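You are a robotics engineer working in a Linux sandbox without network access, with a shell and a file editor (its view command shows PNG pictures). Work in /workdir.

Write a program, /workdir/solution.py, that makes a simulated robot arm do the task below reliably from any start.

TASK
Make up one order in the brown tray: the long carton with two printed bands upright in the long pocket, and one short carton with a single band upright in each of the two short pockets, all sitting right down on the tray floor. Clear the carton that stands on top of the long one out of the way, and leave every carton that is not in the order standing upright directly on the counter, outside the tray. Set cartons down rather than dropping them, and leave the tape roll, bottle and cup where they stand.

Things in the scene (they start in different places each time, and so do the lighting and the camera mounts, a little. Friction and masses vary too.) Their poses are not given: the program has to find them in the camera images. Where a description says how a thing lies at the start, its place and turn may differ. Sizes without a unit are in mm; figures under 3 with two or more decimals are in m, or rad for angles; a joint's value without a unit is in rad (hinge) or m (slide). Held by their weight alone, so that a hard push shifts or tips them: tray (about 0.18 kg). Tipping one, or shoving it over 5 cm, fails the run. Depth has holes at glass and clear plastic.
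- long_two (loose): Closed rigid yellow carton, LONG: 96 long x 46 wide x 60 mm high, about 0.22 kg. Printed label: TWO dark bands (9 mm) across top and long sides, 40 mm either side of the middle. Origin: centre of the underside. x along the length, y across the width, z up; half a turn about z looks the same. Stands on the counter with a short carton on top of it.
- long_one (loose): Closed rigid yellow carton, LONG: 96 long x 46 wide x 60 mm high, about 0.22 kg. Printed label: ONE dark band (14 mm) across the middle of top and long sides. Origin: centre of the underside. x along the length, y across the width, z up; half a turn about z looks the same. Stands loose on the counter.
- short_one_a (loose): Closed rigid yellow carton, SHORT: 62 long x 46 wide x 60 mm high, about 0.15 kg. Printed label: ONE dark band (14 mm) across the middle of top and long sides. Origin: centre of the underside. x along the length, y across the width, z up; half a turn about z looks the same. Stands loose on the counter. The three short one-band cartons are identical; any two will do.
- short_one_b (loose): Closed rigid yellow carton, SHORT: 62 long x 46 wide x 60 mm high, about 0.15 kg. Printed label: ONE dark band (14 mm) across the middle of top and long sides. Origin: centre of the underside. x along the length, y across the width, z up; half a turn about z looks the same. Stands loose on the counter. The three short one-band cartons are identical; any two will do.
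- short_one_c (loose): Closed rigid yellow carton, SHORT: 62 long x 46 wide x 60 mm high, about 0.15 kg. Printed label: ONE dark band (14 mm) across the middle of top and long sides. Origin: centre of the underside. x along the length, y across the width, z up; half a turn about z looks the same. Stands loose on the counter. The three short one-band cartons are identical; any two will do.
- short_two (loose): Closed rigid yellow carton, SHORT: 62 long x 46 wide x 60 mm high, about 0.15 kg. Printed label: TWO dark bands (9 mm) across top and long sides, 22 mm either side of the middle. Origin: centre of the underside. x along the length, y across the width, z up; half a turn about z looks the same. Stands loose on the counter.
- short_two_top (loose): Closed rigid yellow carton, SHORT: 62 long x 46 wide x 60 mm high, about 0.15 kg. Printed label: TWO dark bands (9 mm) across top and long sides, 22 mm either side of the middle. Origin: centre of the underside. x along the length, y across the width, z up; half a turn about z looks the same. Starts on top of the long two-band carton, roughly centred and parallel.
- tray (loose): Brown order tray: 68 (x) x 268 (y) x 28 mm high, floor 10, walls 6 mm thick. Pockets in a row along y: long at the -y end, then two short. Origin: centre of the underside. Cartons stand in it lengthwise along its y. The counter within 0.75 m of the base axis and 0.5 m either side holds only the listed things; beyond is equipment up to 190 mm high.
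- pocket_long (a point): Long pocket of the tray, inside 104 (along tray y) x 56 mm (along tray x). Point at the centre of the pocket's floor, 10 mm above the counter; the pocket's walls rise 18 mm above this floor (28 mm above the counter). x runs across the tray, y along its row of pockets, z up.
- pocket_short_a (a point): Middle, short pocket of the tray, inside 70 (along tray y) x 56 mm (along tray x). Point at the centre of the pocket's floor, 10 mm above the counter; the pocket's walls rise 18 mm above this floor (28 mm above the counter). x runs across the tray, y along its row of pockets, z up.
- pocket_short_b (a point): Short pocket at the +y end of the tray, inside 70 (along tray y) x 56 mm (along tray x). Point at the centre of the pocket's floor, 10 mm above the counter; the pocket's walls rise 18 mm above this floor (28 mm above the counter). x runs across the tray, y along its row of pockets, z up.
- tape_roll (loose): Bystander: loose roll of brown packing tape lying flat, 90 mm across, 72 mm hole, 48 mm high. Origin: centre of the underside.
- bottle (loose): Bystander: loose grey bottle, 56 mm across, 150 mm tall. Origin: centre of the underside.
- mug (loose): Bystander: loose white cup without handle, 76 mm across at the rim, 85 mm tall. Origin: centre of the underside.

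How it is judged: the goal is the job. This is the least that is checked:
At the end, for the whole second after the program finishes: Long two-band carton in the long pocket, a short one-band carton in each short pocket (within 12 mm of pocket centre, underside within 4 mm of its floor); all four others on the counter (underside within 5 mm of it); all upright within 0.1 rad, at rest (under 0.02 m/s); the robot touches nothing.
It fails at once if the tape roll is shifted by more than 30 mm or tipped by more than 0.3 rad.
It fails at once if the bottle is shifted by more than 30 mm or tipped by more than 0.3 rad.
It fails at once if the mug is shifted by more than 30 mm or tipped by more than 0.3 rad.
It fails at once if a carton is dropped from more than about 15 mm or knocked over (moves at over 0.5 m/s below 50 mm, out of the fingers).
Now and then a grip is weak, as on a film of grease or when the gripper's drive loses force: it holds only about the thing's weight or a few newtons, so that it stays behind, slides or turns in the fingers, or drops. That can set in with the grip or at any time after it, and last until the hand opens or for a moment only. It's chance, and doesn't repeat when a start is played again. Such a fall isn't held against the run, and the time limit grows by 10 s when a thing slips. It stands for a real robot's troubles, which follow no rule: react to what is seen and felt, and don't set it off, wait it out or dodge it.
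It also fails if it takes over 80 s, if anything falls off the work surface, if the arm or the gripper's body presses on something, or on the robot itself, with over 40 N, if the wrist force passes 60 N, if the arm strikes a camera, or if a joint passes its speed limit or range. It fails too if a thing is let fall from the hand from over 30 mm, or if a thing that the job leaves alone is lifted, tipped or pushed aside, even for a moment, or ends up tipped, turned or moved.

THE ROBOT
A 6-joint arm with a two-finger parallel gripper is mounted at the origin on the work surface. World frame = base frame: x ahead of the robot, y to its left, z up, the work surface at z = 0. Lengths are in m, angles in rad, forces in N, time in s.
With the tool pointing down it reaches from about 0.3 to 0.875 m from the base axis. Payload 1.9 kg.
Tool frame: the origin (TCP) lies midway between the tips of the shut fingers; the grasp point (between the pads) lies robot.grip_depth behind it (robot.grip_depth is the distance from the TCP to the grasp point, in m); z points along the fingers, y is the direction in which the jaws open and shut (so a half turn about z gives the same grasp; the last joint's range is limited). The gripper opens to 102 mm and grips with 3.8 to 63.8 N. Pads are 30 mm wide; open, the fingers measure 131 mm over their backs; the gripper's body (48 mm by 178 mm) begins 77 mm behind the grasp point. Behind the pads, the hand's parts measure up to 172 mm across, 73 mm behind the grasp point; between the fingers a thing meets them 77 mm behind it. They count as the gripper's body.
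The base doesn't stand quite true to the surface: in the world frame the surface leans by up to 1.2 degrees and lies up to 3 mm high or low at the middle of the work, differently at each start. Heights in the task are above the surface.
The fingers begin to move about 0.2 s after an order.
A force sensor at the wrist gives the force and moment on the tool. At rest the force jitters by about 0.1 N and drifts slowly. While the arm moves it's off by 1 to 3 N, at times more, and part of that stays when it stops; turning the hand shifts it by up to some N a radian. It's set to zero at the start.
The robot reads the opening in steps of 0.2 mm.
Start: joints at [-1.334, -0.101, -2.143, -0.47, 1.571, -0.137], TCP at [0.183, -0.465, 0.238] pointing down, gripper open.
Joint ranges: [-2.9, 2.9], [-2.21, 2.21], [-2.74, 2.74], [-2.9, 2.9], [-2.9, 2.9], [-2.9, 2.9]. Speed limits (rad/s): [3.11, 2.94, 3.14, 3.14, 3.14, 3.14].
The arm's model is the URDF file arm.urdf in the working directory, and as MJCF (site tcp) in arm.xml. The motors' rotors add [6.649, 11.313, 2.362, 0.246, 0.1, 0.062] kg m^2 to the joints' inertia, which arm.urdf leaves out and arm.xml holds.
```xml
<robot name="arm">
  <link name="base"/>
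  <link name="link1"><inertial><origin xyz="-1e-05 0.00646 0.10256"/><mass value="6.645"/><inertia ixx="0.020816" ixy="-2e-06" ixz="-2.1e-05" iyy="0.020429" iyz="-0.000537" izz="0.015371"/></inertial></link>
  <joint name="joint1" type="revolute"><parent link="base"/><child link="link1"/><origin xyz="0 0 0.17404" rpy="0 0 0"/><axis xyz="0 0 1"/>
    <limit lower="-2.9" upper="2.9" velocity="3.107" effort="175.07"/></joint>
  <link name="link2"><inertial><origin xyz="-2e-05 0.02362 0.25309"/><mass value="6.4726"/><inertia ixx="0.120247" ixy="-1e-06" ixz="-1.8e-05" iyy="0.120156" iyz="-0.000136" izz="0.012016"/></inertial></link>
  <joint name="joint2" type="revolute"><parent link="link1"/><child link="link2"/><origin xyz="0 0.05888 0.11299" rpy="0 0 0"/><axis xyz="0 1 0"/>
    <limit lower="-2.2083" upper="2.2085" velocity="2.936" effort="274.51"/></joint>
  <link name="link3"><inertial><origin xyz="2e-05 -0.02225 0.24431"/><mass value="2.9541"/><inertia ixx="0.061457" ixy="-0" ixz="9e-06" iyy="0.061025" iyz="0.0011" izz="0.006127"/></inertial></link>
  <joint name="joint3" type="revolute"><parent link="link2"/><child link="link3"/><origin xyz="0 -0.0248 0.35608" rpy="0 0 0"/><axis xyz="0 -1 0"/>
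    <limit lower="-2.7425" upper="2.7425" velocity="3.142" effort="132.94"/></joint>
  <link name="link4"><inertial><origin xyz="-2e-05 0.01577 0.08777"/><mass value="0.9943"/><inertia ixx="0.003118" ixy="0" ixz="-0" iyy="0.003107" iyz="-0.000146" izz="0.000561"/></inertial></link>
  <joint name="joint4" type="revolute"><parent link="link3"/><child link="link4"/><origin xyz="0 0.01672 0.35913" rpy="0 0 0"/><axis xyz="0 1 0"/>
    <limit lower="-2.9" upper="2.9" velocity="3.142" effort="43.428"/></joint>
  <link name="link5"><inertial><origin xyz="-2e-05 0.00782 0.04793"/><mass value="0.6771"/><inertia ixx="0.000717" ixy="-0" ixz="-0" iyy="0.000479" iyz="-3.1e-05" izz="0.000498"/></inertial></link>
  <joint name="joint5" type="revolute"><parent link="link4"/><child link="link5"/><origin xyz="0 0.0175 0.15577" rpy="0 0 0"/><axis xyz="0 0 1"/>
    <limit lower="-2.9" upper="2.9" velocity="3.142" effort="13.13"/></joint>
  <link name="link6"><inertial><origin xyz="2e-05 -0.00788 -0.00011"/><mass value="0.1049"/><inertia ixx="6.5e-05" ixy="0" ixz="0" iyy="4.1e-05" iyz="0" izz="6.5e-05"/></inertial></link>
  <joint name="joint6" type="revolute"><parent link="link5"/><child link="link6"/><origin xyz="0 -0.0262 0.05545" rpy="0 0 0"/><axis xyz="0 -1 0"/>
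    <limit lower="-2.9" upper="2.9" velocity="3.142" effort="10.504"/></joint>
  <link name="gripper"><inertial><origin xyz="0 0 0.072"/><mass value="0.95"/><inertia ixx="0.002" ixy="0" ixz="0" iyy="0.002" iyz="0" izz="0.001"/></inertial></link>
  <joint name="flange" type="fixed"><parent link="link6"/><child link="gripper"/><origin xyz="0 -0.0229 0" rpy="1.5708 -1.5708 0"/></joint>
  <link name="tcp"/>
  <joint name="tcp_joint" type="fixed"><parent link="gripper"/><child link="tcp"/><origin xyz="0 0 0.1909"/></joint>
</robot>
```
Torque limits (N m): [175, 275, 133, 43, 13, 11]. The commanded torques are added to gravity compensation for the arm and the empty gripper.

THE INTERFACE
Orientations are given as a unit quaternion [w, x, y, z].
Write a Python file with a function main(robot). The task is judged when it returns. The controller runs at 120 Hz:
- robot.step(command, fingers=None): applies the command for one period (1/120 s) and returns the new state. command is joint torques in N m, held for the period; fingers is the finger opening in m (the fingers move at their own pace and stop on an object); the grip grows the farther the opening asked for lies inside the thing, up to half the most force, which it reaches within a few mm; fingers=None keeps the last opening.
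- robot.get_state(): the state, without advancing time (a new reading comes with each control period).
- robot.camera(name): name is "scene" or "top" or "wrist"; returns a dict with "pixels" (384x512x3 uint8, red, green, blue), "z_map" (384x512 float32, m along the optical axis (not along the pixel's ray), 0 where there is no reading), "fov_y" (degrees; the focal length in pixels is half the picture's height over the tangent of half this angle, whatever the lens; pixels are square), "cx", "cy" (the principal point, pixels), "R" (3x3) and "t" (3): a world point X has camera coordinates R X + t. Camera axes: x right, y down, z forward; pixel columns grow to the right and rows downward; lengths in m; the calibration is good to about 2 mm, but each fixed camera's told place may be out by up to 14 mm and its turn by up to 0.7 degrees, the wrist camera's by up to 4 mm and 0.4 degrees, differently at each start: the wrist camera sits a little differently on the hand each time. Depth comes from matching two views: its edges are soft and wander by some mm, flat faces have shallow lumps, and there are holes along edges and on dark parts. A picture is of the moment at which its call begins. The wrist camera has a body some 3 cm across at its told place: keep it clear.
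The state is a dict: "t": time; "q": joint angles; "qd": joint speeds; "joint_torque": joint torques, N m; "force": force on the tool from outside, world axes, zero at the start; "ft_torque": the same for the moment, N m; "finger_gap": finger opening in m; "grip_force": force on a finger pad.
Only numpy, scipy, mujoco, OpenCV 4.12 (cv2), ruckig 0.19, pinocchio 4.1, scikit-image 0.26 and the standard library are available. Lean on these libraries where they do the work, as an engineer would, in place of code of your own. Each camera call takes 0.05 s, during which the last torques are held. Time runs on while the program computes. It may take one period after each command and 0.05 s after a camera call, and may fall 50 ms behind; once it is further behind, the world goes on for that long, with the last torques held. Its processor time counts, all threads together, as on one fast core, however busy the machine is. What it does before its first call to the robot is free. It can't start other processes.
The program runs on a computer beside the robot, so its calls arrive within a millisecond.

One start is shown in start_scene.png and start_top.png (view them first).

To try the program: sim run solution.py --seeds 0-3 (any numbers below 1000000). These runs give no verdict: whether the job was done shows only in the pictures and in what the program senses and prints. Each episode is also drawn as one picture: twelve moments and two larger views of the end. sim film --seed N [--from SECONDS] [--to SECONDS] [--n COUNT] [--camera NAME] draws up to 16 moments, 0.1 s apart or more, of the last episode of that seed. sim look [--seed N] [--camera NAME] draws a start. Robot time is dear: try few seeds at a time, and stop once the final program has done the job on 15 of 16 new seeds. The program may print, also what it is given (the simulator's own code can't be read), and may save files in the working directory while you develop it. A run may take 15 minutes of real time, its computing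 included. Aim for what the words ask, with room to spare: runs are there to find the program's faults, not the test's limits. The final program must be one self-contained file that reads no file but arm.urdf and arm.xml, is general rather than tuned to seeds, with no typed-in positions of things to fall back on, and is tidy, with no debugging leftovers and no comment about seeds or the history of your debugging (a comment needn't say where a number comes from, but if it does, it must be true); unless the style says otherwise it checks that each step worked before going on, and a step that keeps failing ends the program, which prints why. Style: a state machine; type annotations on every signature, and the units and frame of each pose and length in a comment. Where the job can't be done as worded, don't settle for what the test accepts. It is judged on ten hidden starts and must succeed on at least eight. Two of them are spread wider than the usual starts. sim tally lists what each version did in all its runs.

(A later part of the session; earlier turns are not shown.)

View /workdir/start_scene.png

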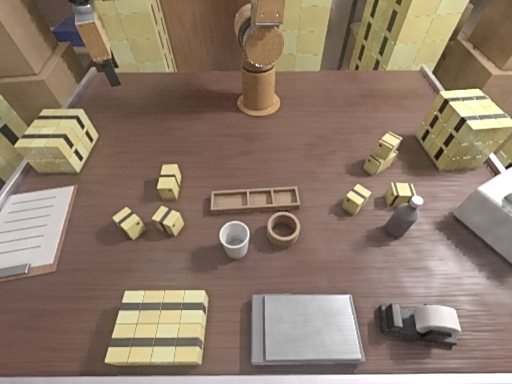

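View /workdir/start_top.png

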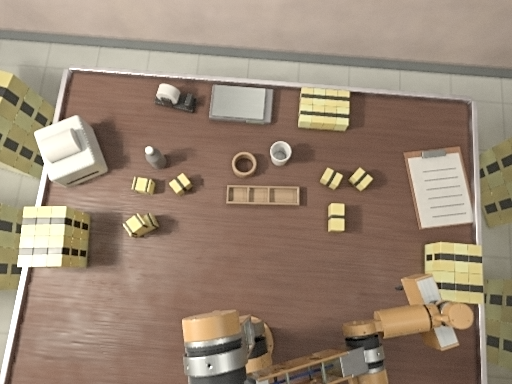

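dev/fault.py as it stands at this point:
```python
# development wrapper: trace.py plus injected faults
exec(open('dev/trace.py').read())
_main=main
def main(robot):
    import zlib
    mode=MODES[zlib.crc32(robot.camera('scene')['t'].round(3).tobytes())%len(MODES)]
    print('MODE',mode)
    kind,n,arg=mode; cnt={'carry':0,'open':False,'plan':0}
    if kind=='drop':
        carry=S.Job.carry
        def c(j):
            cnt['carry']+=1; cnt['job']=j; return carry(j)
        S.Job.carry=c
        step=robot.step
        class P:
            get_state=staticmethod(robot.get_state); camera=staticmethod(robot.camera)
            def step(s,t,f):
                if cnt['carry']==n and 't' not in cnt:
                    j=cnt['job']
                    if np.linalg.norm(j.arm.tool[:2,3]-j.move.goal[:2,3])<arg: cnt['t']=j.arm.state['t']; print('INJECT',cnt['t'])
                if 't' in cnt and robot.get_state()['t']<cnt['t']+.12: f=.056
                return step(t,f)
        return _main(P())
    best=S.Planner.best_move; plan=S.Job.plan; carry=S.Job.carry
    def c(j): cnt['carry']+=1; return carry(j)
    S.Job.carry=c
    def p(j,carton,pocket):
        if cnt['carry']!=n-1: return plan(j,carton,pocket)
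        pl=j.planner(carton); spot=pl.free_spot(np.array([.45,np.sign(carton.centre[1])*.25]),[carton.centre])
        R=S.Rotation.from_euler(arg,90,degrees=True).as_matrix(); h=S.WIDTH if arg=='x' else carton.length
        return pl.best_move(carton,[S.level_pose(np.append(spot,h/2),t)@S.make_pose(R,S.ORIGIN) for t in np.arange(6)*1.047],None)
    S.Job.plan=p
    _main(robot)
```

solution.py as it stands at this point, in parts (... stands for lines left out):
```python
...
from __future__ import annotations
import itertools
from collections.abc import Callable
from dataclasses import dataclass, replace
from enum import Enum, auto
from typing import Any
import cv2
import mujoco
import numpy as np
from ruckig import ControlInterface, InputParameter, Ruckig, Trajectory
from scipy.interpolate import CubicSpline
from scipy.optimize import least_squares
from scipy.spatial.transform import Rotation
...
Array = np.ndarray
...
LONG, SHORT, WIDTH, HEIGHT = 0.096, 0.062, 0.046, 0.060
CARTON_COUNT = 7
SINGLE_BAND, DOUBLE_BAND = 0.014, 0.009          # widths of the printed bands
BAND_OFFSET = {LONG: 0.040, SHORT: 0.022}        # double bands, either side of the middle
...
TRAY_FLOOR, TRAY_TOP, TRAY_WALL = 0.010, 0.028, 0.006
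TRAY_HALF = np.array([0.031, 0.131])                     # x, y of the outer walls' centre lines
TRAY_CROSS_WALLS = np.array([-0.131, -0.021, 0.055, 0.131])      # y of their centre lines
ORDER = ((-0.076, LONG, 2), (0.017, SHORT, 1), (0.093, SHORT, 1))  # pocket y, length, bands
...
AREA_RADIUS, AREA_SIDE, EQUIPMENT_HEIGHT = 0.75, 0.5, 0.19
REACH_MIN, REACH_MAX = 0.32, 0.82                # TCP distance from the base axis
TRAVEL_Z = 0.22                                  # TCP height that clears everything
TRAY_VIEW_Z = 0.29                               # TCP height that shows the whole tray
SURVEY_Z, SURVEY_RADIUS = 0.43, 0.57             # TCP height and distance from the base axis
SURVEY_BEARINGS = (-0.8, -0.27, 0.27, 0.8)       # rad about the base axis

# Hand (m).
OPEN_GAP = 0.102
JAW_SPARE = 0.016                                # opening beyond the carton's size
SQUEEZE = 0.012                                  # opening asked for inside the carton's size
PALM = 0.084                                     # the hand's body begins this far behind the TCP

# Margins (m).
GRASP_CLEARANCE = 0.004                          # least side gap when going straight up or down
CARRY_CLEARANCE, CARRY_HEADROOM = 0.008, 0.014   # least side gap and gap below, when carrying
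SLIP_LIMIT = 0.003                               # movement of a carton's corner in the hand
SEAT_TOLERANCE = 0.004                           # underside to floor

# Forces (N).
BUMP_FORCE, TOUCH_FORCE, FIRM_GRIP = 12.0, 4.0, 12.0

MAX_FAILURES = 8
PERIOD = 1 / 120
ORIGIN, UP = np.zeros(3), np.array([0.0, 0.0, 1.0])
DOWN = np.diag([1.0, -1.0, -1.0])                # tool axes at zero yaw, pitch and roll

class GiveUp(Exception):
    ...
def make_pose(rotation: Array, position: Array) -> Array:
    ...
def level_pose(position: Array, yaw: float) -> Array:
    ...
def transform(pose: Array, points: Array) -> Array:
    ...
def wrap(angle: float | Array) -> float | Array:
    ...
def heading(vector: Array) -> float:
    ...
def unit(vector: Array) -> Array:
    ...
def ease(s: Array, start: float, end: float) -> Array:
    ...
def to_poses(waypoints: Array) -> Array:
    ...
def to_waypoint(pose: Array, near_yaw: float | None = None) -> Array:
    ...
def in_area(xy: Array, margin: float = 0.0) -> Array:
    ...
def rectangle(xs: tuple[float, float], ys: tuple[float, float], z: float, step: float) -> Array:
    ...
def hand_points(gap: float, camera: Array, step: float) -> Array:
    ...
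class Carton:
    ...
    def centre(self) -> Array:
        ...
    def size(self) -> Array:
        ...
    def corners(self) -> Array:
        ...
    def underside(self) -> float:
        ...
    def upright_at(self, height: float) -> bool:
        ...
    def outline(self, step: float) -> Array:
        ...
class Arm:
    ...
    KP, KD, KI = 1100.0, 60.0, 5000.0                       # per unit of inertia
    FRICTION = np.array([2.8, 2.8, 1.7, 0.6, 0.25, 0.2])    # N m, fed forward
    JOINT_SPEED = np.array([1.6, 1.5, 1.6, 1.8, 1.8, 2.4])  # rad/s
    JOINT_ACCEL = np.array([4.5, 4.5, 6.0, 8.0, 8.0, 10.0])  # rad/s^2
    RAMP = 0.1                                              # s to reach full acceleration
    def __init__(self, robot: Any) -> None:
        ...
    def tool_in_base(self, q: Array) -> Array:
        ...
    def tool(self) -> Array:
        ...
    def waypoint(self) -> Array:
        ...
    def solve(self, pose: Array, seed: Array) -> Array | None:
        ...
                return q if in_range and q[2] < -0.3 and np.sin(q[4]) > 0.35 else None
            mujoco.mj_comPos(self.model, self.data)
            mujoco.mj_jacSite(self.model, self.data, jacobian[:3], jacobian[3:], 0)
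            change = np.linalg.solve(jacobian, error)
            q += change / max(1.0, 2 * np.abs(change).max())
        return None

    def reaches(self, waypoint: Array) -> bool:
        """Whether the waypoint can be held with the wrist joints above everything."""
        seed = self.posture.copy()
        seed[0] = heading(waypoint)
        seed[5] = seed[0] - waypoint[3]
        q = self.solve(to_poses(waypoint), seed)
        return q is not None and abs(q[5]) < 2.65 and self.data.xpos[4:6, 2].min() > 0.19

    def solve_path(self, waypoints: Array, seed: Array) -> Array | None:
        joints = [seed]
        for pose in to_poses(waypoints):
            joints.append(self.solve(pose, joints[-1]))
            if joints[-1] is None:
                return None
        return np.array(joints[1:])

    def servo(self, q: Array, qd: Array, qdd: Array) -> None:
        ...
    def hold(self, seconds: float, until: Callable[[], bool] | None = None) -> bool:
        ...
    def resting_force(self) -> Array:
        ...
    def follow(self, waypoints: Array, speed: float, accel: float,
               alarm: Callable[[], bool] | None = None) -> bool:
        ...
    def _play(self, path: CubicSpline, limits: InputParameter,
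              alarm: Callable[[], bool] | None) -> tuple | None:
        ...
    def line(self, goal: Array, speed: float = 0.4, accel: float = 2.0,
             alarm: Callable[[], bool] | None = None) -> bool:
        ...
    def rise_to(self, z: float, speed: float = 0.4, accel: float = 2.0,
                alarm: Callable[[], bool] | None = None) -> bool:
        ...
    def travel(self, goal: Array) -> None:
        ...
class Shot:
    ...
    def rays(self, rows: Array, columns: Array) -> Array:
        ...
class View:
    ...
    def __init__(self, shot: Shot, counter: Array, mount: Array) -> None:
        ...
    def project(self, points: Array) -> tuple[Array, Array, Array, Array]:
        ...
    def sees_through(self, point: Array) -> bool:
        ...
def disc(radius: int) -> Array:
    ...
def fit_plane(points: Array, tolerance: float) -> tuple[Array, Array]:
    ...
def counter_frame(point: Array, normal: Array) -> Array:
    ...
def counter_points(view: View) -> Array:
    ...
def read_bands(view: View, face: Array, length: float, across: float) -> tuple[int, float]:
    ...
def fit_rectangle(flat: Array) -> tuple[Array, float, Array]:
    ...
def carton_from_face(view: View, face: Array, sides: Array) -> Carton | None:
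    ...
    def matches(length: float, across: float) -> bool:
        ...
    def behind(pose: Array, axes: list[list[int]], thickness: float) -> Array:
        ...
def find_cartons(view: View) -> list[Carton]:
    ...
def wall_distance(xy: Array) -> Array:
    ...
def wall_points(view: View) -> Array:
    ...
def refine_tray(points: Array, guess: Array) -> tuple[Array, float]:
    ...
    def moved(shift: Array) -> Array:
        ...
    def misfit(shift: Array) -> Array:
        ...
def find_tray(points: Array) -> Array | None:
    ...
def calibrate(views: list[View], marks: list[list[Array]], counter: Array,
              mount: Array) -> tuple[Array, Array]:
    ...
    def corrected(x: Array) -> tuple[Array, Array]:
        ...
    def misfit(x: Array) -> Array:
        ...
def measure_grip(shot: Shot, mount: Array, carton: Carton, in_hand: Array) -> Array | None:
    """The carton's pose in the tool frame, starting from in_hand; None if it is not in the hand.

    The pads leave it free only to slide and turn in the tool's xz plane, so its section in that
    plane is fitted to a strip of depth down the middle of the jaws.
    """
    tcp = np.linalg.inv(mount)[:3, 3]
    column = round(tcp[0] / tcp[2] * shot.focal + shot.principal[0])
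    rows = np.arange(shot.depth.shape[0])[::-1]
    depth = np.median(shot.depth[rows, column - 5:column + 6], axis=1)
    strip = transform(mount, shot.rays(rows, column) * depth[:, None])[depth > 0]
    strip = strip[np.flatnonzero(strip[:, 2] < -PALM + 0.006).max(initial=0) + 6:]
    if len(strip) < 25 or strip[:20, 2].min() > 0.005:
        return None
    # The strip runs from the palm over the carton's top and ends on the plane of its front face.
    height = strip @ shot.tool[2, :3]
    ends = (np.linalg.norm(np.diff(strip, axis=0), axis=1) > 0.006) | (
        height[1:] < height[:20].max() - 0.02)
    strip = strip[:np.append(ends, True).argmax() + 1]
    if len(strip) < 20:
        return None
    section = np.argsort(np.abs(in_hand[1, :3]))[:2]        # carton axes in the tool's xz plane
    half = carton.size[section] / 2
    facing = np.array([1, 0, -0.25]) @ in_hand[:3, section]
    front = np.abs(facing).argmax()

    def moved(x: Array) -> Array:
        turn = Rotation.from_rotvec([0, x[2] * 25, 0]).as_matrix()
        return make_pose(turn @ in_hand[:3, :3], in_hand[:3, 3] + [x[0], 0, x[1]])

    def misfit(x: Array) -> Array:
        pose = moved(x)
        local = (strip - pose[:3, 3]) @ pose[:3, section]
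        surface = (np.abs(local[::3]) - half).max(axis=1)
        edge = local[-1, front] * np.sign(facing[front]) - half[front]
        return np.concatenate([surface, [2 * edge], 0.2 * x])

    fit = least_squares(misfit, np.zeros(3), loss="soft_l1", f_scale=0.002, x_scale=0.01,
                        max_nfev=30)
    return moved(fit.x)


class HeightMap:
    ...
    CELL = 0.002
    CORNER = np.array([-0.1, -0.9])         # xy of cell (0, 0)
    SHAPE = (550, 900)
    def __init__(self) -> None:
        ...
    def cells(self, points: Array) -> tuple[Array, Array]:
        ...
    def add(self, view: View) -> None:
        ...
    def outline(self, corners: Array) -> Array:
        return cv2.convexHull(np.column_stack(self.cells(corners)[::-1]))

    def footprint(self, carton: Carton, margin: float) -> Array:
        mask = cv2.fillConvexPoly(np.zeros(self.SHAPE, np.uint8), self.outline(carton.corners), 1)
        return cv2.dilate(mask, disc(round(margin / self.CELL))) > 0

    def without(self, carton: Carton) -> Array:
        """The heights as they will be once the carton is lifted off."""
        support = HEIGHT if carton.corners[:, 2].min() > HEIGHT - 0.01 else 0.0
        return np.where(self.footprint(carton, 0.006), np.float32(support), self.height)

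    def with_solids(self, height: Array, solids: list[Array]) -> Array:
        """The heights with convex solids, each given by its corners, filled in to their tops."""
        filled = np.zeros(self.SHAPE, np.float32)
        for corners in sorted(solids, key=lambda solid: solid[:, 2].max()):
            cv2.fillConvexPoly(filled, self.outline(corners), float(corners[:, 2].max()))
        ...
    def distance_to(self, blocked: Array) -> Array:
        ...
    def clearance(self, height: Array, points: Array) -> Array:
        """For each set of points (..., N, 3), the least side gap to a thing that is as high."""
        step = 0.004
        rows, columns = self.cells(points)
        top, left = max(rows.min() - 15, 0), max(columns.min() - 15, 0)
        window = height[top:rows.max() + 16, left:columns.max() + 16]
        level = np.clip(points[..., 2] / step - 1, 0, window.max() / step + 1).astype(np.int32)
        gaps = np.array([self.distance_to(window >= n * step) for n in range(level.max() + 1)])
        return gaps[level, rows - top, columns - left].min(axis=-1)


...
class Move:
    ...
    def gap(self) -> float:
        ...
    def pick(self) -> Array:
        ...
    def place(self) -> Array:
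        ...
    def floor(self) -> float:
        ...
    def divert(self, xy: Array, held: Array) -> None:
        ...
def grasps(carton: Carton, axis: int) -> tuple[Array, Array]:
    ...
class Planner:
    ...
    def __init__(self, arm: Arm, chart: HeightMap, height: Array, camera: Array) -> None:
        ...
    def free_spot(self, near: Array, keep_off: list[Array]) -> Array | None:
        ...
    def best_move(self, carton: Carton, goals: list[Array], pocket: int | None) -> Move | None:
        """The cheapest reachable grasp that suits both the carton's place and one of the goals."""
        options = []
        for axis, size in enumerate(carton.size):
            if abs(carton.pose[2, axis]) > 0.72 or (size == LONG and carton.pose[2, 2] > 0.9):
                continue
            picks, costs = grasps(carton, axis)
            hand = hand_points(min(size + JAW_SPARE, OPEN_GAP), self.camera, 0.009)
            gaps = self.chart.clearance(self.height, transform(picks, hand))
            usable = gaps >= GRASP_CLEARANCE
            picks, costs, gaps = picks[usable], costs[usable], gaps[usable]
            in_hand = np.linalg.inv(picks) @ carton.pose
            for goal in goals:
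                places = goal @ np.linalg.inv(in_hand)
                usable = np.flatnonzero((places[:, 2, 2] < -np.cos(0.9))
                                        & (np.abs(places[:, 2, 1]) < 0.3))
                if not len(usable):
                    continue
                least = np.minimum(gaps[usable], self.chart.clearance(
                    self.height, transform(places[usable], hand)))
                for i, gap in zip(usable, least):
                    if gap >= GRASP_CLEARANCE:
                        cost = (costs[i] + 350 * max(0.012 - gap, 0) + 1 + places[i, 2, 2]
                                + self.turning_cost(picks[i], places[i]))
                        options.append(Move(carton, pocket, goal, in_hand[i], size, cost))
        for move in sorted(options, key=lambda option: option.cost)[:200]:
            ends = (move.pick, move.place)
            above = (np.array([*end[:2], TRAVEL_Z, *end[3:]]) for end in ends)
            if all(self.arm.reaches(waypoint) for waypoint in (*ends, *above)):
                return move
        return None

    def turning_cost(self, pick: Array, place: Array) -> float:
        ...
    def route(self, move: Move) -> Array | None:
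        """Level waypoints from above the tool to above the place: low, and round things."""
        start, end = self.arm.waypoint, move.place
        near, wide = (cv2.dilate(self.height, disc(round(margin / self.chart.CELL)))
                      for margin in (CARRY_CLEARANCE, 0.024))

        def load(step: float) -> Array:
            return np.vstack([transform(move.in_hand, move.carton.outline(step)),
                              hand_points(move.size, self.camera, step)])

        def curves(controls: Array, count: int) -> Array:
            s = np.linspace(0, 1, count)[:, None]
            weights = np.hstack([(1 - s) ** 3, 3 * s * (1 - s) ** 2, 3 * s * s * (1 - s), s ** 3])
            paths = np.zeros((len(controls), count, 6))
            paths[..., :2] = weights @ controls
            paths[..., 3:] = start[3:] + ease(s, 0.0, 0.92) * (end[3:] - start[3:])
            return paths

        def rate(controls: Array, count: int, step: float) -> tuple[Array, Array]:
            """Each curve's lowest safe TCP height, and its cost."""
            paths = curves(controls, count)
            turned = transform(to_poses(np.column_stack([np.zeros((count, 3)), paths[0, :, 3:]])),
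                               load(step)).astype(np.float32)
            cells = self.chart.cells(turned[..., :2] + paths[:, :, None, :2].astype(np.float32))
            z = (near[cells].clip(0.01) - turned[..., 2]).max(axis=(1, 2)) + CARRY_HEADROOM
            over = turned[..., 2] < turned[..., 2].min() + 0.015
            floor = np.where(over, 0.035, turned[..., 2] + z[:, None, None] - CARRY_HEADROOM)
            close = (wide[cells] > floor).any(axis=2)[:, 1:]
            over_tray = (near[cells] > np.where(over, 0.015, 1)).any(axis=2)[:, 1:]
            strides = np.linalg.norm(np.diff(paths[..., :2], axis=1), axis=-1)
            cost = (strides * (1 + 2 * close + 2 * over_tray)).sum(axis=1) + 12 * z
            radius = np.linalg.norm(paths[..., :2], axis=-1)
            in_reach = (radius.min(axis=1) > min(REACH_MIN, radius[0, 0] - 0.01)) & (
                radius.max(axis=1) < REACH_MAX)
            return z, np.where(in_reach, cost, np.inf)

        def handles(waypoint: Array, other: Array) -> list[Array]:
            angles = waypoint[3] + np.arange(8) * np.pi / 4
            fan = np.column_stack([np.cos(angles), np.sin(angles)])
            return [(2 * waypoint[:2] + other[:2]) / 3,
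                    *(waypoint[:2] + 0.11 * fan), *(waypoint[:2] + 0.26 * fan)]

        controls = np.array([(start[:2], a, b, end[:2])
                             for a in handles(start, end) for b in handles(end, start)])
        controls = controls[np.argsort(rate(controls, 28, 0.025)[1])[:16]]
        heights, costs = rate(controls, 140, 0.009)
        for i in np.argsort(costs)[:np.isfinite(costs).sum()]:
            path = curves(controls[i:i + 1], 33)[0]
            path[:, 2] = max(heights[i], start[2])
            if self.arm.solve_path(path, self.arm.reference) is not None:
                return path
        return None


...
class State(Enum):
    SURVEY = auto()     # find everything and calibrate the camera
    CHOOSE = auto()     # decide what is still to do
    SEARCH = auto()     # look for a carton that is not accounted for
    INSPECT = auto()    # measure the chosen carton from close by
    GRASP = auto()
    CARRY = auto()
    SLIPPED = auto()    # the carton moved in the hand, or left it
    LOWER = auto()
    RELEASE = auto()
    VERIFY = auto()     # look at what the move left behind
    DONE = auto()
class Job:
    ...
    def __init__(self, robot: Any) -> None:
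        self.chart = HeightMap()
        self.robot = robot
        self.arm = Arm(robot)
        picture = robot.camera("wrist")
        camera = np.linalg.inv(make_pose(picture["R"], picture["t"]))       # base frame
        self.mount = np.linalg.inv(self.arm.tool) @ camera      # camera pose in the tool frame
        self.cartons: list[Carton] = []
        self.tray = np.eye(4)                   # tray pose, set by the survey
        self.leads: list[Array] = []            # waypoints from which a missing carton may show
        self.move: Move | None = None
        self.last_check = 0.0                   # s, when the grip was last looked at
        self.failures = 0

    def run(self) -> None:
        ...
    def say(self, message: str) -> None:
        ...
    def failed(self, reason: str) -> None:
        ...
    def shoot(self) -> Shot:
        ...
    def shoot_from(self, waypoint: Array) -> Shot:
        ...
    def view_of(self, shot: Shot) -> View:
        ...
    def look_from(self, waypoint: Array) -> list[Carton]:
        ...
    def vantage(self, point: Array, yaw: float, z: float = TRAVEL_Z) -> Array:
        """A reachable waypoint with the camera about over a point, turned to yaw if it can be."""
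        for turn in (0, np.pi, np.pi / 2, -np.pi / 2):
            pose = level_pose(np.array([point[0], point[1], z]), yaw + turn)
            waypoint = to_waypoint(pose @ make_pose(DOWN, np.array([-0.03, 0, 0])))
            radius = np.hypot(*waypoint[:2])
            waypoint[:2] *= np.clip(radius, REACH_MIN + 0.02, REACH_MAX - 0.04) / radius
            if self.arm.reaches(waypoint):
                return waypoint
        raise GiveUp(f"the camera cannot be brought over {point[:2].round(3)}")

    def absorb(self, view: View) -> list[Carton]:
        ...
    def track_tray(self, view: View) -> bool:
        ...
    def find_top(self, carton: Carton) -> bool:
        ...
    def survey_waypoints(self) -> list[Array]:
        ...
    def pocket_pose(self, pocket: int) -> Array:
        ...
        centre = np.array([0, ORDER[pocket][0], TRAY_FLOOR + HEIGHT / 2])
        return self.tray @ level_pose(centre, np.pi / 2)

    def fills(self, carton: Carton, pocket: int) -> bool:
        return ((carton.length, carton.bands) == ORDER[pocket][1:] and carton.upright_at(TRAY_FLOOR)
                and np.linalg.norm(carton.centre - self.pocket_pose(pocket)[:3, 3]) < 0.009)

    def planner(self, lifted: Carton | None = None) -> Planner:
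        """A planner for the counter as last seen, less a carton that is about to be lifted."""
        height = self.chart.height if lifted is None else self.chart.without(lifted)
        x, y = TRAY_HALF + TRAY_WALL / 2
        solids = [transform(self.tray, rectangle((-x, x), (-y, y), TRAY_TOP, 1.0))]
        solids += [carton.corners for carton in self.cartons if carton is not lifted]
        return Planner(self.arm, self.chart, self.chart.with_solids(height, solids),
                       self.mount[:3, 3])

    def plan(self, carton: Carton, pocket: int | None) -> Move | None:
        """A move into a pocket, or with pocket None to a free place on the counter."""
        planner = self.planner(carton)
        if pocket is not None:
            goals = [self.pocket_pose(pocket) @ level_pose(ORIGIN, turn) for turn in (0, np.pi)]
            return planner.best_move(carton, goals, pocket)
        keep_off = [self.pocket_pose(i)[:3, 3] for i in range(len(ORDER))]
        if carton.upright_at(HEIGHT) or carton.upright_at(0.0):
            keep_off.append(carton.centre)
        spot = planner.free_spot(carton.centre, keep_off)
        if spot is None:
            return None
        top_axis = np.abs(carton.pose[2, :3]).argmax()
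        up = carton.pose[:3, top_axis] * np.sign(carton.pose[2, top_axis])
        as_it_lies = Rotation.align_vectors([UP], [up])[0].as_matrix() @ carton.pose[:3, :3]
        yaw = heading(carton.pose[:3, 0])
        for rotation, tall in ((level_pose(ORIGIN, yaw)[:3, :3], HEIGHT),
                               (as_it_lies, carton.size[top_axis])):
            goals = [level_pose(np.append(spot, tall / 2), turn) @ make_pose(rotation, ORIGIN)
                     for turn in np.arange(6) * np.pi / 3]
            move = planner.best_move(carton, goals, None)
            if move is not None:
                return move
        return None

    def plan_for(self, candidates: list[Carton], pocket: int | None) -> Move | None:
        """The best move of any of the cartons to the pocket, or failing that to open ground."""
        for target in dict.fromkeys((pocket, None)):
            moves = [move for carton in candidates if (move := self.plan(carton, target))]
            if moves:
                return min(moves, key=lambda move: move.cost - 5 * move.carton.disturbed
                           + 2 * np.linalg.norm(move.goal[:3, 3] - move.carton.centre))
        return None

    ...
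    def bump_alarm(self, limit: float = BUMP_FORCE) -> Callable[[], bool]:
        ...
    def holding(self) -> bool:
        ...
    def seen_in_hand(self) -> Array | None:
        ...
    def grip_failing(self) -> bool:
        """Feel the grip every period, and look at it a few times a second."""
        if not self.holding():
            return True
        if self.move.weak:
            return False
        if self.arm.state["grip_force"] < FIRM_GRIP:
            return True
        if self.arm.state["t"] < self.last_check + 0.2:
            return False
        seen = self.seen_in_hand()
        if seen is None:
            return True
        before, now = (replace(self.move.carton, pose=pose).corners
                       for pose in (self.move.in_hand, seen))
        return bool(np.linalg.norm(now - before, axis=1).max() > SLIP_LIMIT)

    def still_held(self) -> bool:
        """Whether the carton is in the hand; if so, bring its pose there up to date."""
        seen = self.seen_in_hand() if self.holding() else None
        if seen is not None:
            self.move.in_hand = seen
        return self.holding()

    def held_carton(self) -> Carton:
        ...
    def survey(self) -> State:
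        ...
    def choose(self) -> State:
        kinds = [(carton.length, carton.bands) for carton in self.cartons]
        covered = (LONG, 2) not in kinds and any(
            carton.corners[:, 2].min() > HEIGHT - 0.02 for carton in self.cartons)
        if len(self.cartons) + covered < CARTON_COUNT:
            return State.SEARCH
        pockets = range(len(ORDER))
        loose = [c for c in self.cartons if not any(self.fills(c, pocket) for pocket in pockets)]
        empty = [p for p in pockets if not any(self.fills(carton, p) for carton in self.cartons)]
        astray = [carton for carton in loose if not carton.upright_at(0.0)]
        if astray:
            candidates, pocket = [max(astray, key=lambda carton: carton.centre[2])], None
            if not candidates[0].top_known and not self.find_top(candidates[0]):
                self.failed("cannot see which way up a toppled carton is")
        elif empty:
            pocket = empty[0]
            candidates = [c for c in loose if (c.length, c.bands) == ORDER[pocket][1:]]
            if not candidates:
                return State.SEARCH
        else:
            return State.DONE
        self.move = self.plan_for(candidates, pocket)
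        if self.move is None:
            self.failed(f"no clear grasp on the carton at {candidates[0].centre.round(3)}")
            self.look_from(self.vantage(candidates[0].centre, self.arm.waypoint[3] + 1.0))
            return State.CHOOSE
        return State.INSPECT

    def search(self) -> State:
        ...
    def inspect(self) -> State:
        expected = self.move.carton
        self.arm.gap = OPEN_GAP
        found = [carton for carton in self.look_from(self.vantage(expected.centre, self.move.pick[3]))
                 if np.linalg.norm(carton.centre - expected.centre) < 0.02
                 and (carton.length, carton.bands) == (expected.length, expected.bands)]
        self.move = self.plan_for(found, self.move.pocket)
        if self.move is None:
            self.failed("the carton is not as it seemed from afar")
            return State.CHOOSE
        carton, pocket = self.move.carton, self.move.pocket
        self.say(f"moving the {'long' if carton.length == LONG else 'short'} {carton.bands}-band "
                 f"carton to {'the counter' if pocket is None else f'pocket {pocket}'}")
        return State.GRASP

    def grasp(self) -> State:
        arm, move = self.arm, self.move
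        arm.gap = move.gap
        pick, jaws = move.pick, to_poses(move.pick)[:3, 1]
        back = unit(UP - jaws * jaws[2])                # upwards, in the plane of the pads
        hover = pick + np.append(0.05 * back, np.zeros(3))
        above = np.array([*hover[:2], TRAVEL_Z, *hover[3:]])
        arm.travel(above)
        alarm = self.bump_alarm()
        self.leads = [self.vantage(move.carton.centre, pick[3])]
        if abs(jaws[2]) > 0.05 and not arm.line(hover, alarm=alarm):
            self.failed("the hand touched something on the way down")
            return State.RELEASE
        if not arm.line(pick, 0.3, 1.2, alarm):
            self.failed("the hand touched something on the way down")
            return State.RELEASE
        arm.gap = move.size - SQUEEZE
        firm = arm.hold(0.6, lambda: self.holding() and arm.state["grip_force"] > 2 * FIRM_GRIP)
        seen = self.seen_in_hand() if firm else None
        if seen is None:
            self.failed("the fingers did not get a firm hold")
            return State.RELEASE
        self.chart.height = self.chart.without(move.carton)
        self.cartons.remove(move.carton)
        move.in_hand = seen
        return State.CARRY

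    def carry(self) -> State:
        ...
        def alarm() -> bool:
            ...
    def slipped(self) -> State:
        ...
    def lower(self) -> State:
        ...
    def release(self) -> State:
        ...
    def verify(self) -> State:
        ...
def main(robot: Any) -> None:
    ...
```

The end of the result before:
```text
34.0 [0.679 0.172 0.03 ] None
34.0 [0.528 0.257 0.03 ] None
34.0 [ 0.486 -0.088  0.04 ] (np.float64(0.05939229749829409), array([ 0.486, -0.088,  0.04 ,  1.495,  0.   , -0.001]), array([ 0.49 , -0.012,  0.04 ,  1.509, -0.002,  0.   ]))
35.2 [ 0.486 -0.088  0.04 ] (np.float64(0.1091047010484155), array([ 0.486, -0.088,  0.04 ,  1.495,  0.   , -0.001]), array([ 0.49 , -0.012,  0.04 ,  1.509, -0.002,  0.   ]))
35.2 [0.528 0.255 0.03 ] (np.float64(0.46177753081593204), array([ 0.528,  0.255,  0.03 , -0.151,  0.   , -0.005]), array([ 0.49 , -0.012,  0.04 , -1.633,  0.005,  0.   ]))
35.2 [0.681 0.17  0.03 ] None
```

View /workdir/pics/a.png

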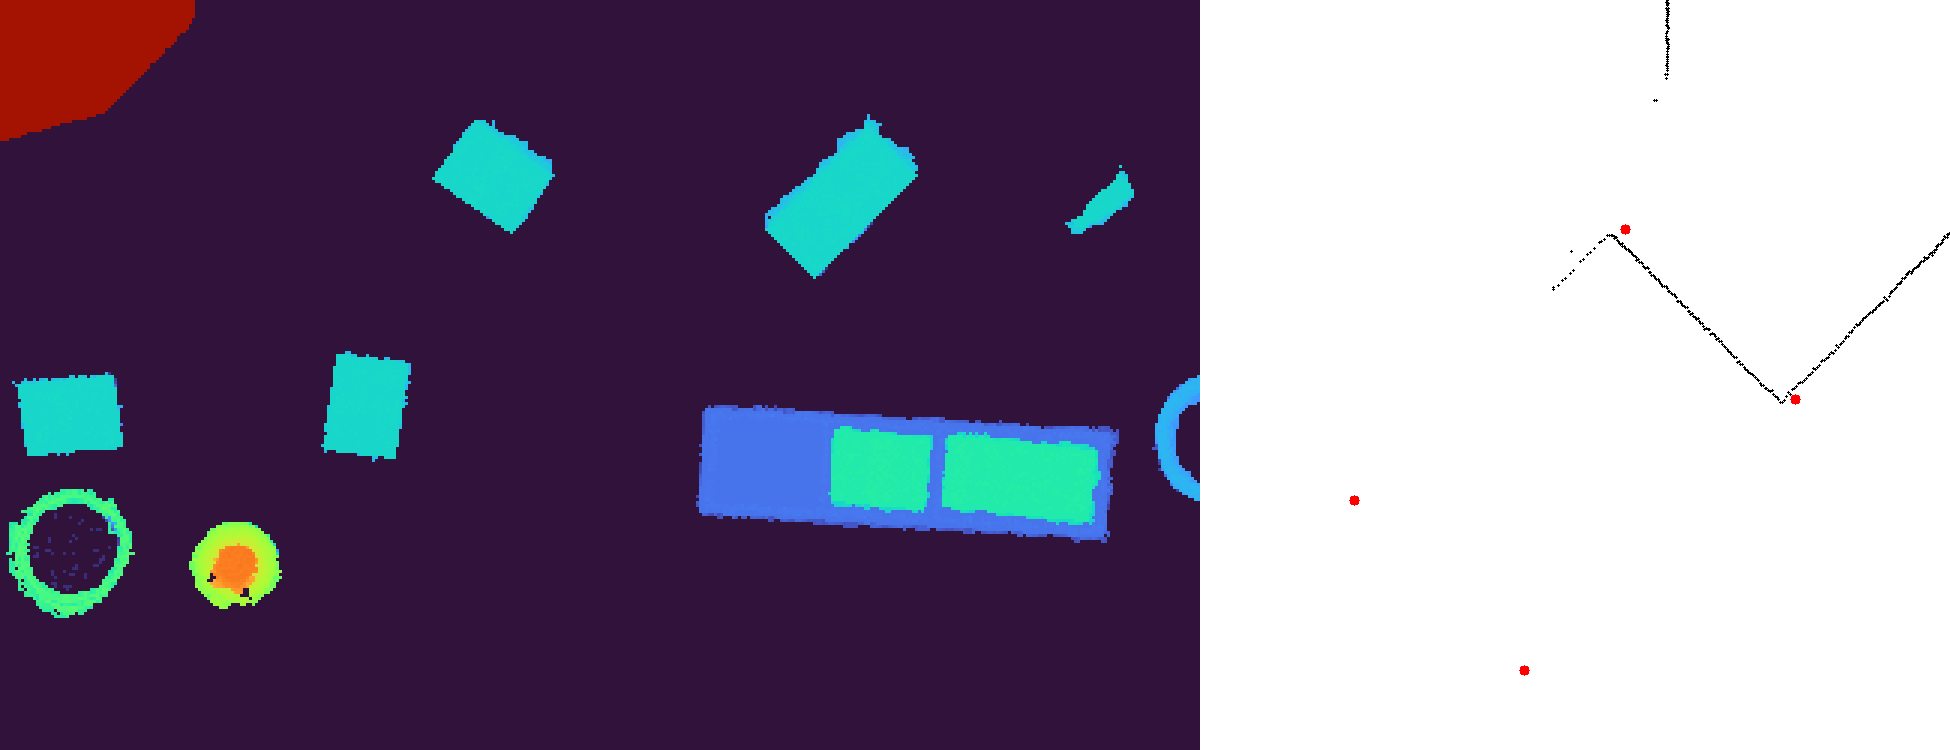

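```bash
cd /workdir; cat > dev/ed.py <<'E'
s=open('solution.py').read()
def rep(a,b):
    global s
    assert s.count(a)==1,(s.count(a),a); s=s.replace(a,b)
def between(a,b,new):
    global s
    i=s.index(a); j=s.index(b,i); s=s[:i]+new+s[j:]
E
python - <<'E'
exec(open('dev/ed.py').read())
between('    def reaches(','    def solve_path','''    def joints_for(self, waypoint: Array) -> Array | None:
        """Joint angles for a waypoint, with the last joint well inside its range."""
        seed = self.posture.copy()
        seed[0] = heading(waypoint)
        seed[5] = seed[0] - waypoint[3]
        q = self.solve(to_poses(waypoint), seed)
        return q if q is not None and abs(q[5]) < 2.65 else None

    def link_points(self, q: Array) -> Array:
        """Points along the axes of the forearm and the wrist links."""
        self.tool_in_base(q)
        joints = transform(np.linalg.inv(self.counter), self.data.xpos[3:7])
        return np.linspace(joints[:-1], joints[1:], 8).reshape(-1, 3)

''')
rep("if self.arm.reaches(waypoint):","if self.arm.joints_for(waypoint) is not None:")
rep('''            if all(self.arm.reaches(waypoint) for waypoint in (*ends, *above)):
                return move
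        return None
''','''            joints = [self.arm.joints_for(waypoint) for waypoint in (*ends, *above)]
            if all(q is not None for q in joints) and self.links_clear(joints):
                return move
        return None

    def links_clear(self, joints: list[Array] | Array) -> bool:
        """Whether the wrist and forearm, which dip when the hand tilts, stay off everything."""
        points = np.vstack([self.arm.link_points(q) for q in joints])
        low = points[points[:, 2] < EQUIPMENT_HEIGHT + LINK_RADIUS - 0.015] - UP * LINK_RADIUS
        return not len(low) or (low[:, 2].min() > 0.02
                                and self.chart.clearance(self.height, low) > LINK_RADIUS + 0.01)
''')
rep('''        for i in np.argsort(costs)[:np.isfinite(costs).sum()]:
            path = curves(controls[i:i + 1], 33)[0]
            path[:, 2] = max(heights[i], start[2])
            if self.arm.solve_path(path, self.arm.reference) is not None:
                return path
''','''        ranked = np.argsort(costs)[:np.isfinite(costs).sum()][:6]
        for extra, i in itertools.product((0.0, 0.04, 0.09, 0.15), ranked):
            path = curves(controls[i:i + 1], 33)[0]
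            path[:, 2] = max(heights[i] + extra, start[2])
            joints = self.arm.solve_path(path, self.arm.reference)
            if joints is not None and self.links_clear(joints):
                return path
''')
rep('''        top, left = max(rows.min() - 15, 0), max(columns.min() - 15, 0)
        window = height[top:rows.max() + 16, left:columns.max() + 16]''','''        top, left = max(rows.min() - 40, 0), max(columns.min() - 40, 0)
        window = height[top:rows.max() + 41, left:columns.max() + 41]''')
rep("\n# Margins (m).","LINK_RADIUS = 0.06                               # allowed round the wrist and forearm axes\n\n# Margins (m).")
rep("SLIP_LIMIT = 0.003                               # movement of a carton's corner in the hand",
"EDGE_NEAR, EDGE_FAR = 0.006, 0.014               # blur round a carton seen from above, from afar\nSLIP_SHIFT, SLIP_TURN = 0.003, 0.07              # m, rad that a carton may move in the hand")
rep("BUMP_FORCE, TOUCH_FORCE, FIRM_GRIP = 12.0, 4.0, 12.0","BUMP_FORCE, TOUCH_FORCE = 12.0, 4.0             # at the wrist\nFIRM_GRIP, WEAK_GRIP = 25.0, 20.0                # on a pad")
rep('["grip_force"] < FIRM_GRIP','["grip_force"] < WEAK_GRIP'); rep("> 2 * FIRM_GRIP","> FIRM_GRIP")
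between("        before, now = (replace","    def still_held",'''        change = np.linalg.inv(self.move.in_hand) @ seen
        return bool(np.linalg.norm(change[:3, 3]) > SLIP_SHIFT
                    or Rotation.from_matrix(change[:3, :3]).magnitude() > SLIP_TURN)

''')
rep("height[:20].max() - 0.02","height[:20].max() - 0.03")
rep('''    def without(self, carton: Carton) -> Array:
        """The heights as they will be once the carton is lifted off."""
        support = HEIGHT if carton.corners[:, 2].min() > HEIGHT - 0.01 else 0.0
        return np.where(self.footprint(carton, 0.006), np.float32(support), self.height)
''','''    def without(self, carton: Carton, edge: float) -> Array:
        """The heights once the carton, and a blurred edge that wide round it, is lifted off."""
        heights = carton.corners[:, 2]
        support = HEIGHT if heights.min() > HEIGHT - 0.01 else 0.0
        blur = self.footprint(carton, edge) & (self.height < heights.max() + 0.008)
        return np.where(blur | self.footprint(carton, 0.002), np.float32(support), self.height)
''')
rep("def planner(self, lifted: Carton | None = None)","def planner(self, lifted: Carton | None = None, edge: float = EDGE_NEAR)")
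rep("self.chart.without(lifted)","self.chart.without(lifted, edge)")
rep("self.chart.without(move.carton)","self.chart.without(move.carton, EDGE_NEAR)")
rep("def plan(self, carton: Carton, pocket: int | None)","def plan(self, carton: Carton, pocket: int | None, edge: float)")
rep("planner = self.planner(carton)","planner = self.planner(carton, edge)")
rep('''    def plan_for(self, candidates: list[Carton], pocket: int | None) -> Move | None:
        """The best move of any of the cartons to the pocket, or failing that to open ground."""
        for target in dict.fromkeys((pocket, None)):
            moves = [move for carton in candidates if (move := self.plan(carton, target))]''','''    def plan_for(self, candidates: list[Carton], edge: float) -> Move | None:
        """The best move of any of the cartons to the pocket in hand, or else to open ground."""
        for target in dict.fromkeys((self.pocket, None)):
            moves = [move for carton in candidates if (move := self.plan(carton, target, edge))]''')
s=s.replace("to the pocket in hand, or else","to the chosen pocket, or else")
rep("        self.move: Move | None = None\n","        self.pocket: int | None = None          # the pocket being filled, if any\n        self.move: Move | None = None\n")
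rep("candidates, pocket = [max","candidates, self.pocket = [max")
rep('''            pocket = empty[0]
            candidates = [c for c in loose if (c.length, c.bands) == ORDER[pocket][1:]]''','''            self.pocket = empty[0]
            candidates = [c for c in loose if (c.length, c.bands) == ORDER[self.pocket][1:]]''')
rep("self.plan_for(candidates, pocket)","self.plan_for(candidates, EDGE_FAR)")
rep("self.plan_for(found, self.move.pocket)","self.plan_for(found, EDGE_NEAR)")
open('solution.py','w').write(s)
E
sed -i 's/def p(j,carton,pocket):/def p(j,carton,pocket,edge):/; s/plan(j,carton,pocket)/plan(j,carton,pocket,edge)/; s/j.planner(carton)/j.planner(carton,edge)/' dev/fault.py
cat > dev/go.sh <<'E'
# usage: go.sh seed:mode ...
k=0; for a in "$@"; do k=$((k+1)); (echo "MODES=[${a#*:}]"; cat dev/fault.py) > dev/f$k.py; sim run dev/f$k.py --seeds ${a%%:*} > dev/o$k.txt 2>&1 & done; wait
for i in $(seq $k); do sed 's/np.float64//g' dev/o$i.txt; done
E
bash dev/go.sh "5:('lay',1,'x')" "4:('lay',2,'y')" "7:('lay',3,'y')" "8:('lay',2,'x')"
```

```text
seed 5: ran (62.72 s, 0.68 s of it while the program computed)
  peaks (forces smoothed over 0.04 s; joint_speed as a share of its limit): {'wrist_N': 28.74, 'joint_speed': 0.76}
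  printed:
    MODE ('lay', 1, 'x')
      7.2 s  found the tray and 6 cartons
      mount [  65.4   14.3 -170.2] told [  67.9   15.4 -170.2] tray [446.5  19.9] -0.107 [(96, 1, (-0.1)), (62, 2, (-0.2)), (62, 2, (59.7)), (62, 1, (-0.1)), (62, 1, (-0.5)), (62, 1, (-0.0))]
      9.0 s  moving the short 2-band carton to the counter
             grasp cost 3.9 size 62 pitch -46 in hand [ 0.6 -0.   0.9]
             route z 198 len 0.42
             lowered: gap to floor 0.9 F [-1.9 -1.5 25.4]
     25.2 s  moving the short 2-band carton to the counter
             grasp cost 4.2 size 62 pitch 45 in hand [-1.8  0.   0.6]
             route z 63 len 0.00
             lowered: gap to floor 0.1 F [1.3 1.1 5.5]
     36.3 s  moving the long 2-band carton to pocket 0
             grasp cost 0.1 size 46 pitch 0 in hand [-0.3  0.   0.3]
             route z 75 len 0.31
             lowered: gap to floor -0.4 F [0.  0.  0.7]
     43.3 s  pocket 0 is filled
             seat mm [-0.7 -0.2 -0.2] yaw deg 0.1 tray [446.5  19.9]
     44.5 s  moving the short 1-band carton to pocket 1
             grasp cost 0.1 size 46 pitch -0 in hand [-0.5  0.   0. ]
             route z 74 len 0.33
             lowered: gap to floor -0.2 F [-1.  -0.4  4.4]
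     52.7 s  pocket 1 is filled
             seat mm [-0.6 -0.3 -0.1] yaw deg 1.6 tray [446.5  19.9]
     54.2 s  moving the short 1-band carton to pocket 2
             grasp cost 0.2 size 46 pitch -1 in hand [-0.6  0.  -0. ]
             route z 73 len 0.17
             lowered: gap to floor -0.1 F [-1.2 -1.3  4.1]
     61.2 s  pocket 2 is filled
             seat mm [ 0.6 -0.2 -0.3] yaw deg 0.2 tray [446.5  19.9]
     61.2 s  the order is made up
    rec 9ede
seed 5 drawn, picture: /workdir/pics/film_10_5.png
1 run
seed 4: ran (26.39 s, 0.39 s of it while the program computed)
  peaks (forces smoothed over 0.04 s; joint_speed as a share of its limit): {'wrist_N': 5.6, 'joint_speed': 0.76}
  printed:
    MODE ('lay', 2, 'y')
      7.2 s  found the tray and 6 cartons
      mount [  67.4   15.5 -170.2] told [  67.9   15.4 -170.2] tray [ 525.3 -103.1] -0.208 [(96, 1, (-0.1)), (62, 2, (60.2)), (62, 1, (-0.2)), (62, 1, (0.0)), (62, 2, (0.1)), (62, 1, (0.2))]
      8.4 s  moving the short 2-band carton to the counter
             grasp cost 0.0 size 46 pitch -0 in hand [-0.3  0.  -0.3]
             route z 106 len 0.17
             lowered: gap to floor 0.5 F [-0.8  1.1  2.8]
     15.6 s  no clear grasp on the carton at [ 0.5 -0.4  0. ]
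     16.5 s  no clear grasp on the carton at [ 0.5 -0.4  0. ]
     17.4 s  no clear grasp on the carton at [ 0.5 -0.4  0. ]
     18.3 s  no clear grasp on the carton at [ 0.5 -0.4  0. ]
     19.7 s  no clear grasp on the carton at [ 0.5 -0.4  0. ]
     20.7 s  no clear grasp on the carton at [ 0.5 -0.4  0. ]
     21.6 s  no clear grasp on the carton at [ 0.5 -0.4  0. ]
     23.0 s  no clear grasp on the carton at [ 0.5 -0.4  0. ]
     23.9 s  no clear grasp on the carton at [ 0.5 -0.4  0. ]
     24.8 s  giving up: 9 steps have failed, as listed above
    rec f3a6
seed 4 drawn, picture: /workdir/pics/film_9_4.png
1 run
seed 7: ran (65.76 s, 0.93 s of it while the program computed)
  peaks (forces smoothed over 0.04 s; joint_speed as a share of its limit): {'wrist_N': 8.09, 'joint_speed': 0.76}
  printed:
    MODE ('lay', 3, 'y')
      6.9 s  found the tray and 6 cartons
      mount [  67.8   17.2 -170.2] told [  67.9   15.3 -170.2] tray [571.   94.5] -0.138 [(62, 2, (59.9)), (62, 1, (-0.3)), (62, 2, (-0.1)), (96, 1, (-0.3)), (62, 1, (-0.3)), (62, 1, (-0.4))]
      8.7 s  moving the short 2-band carton to the counter
             grasp cost 0.0 size 46 pitch 0 in hand [-0.4  0.   0.3]
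             route z 106 len 0.24
             lowered: gap to floor -0.9 F [-1.6  0.5  3.2]
     17.7 s  moving the long 2-band carton to pocket 0
             grasp cost 0.2 size 46 pitch 0 in hand [-0.8  0.   0.4]
             route z 82 len 0.37
             lowered: gap to floor -0.9 F [-2.3 -1.1  4.6]
     25.2 s  pocket 0 is filled
             seat mm [-0.2 -1.  -0.5] yaw deg -0.4 tray [571.   94.5]
     26.7 s  moving the short 1-band carton to the counter
             grasp cost 2.5 size 46 pitch 45 in hand [0.1 0.  0.1]
             route z 67 len 0.17
             lowered: gap to floor -1.5 F [-2.5 -0.6  4.6]
     38.1 s  moving the short 0-band carton to the counter
             grasp cost 2.3 size 46 pitch 45 in hand [ 0.2 -0.   0.6]
             route z 68 len 0.00
             lowered: gap to floor -1.3 F [-0.4  0.4  2.5]
     47.2 s  moving the short 1-band carton to pocket 1
             grasp cost 0.1 size 46 pitch -0 in hand [-1.   0.   0.4]
             route z 75 len 0.66
             lowered: gap to floor -0.8 F [-1.6 -0.6  6.1]
     55.7 s  pocket 1 is filled
             seat mm [-0.5 -0.2 -0.5] yaw deg -0.2 tray [571.   94.5]
     56.9 s  moving the short 1-band carton to pocket 2
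             grasp cost 0.3 size 46 pitch -0 in hand [-0.8 -0.   0.4]
             route z 74 len 0.25
             lowered: gap to floor -0.5 F [-1.1 -0.7  4.9]
     64.2 s  pocket 2 is filled
             seat mm [-0.1 -0.  -0.3] yaw deg 0.0 tray [571.   94.5]
     64.2 s  the order is made up
    rec 8d6b
seed 7 drawn, picture: /workdir/pics/film_11_7.png
1 run
seed 8: ran (27.49 s, 0.53 s of it while the program computed)
  peaks (forces smoothed over 0.04 s; joint_speed as a share of its limit): {'wrist_N': 4.95, 'joint_speed': 0.76}
  printed:
    MODE ('lay', 2, 'x')
      7.0 s  found the tray and 6 cartons
      mount [  68.6   17.1 -170.2] told [  67.9   15.4 -170.2] tray [450.4 162. ] 0.145 [(62, 1, (-0.3)), (62, 2, (0.2)), (62, 2, (59.4)), (62, 1, (-0.3)), (62, 1, (-0.3)), (96, 1, (-0.4))]
      8.0 s  moving the short 2-band carton to the counter
             grasp cost 0.1 size 46 pitch 0 in hand [-0.4 -0.   0.5]
             route z 136 len 0.19
             lowered: gap to floor -1.1 F [-0.6  0.9  3.6]
     16.7 s  no clear grasp on the carton at [ 0.6 -0.   0. ]
     17.6 s  no clear grasp on the carton at [ 0.6 -0.   0. ]
     18.5 s  no clear grasp on the carton at [ 0.6 -0.   0. ]
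     19.4 s  no clear grasp on the carton at [ 0.6 -0.   0. ]
     20.9 s  no clear grasp on the carton at [ 0.6 -0.   0. ]
     21.8 s  no clear grasp on the carton at [ 0.6 -0.   0. ]
     22.7 s  no clear grasp on the carton at [ 0.6 -0.   0. ]
     23.6 s  no clear grasp on the carton at [ 0.6 -0.   0. ]
     25.0 s  no clear grasp on the carton at [ 0.6 -0.   0. ]
     25.9 s  giving up: 9 steps have failed, as listed above
    rec 55c4
seed 8 drawn, picture: /workdir/pics/film_12_8.png
1 run
```

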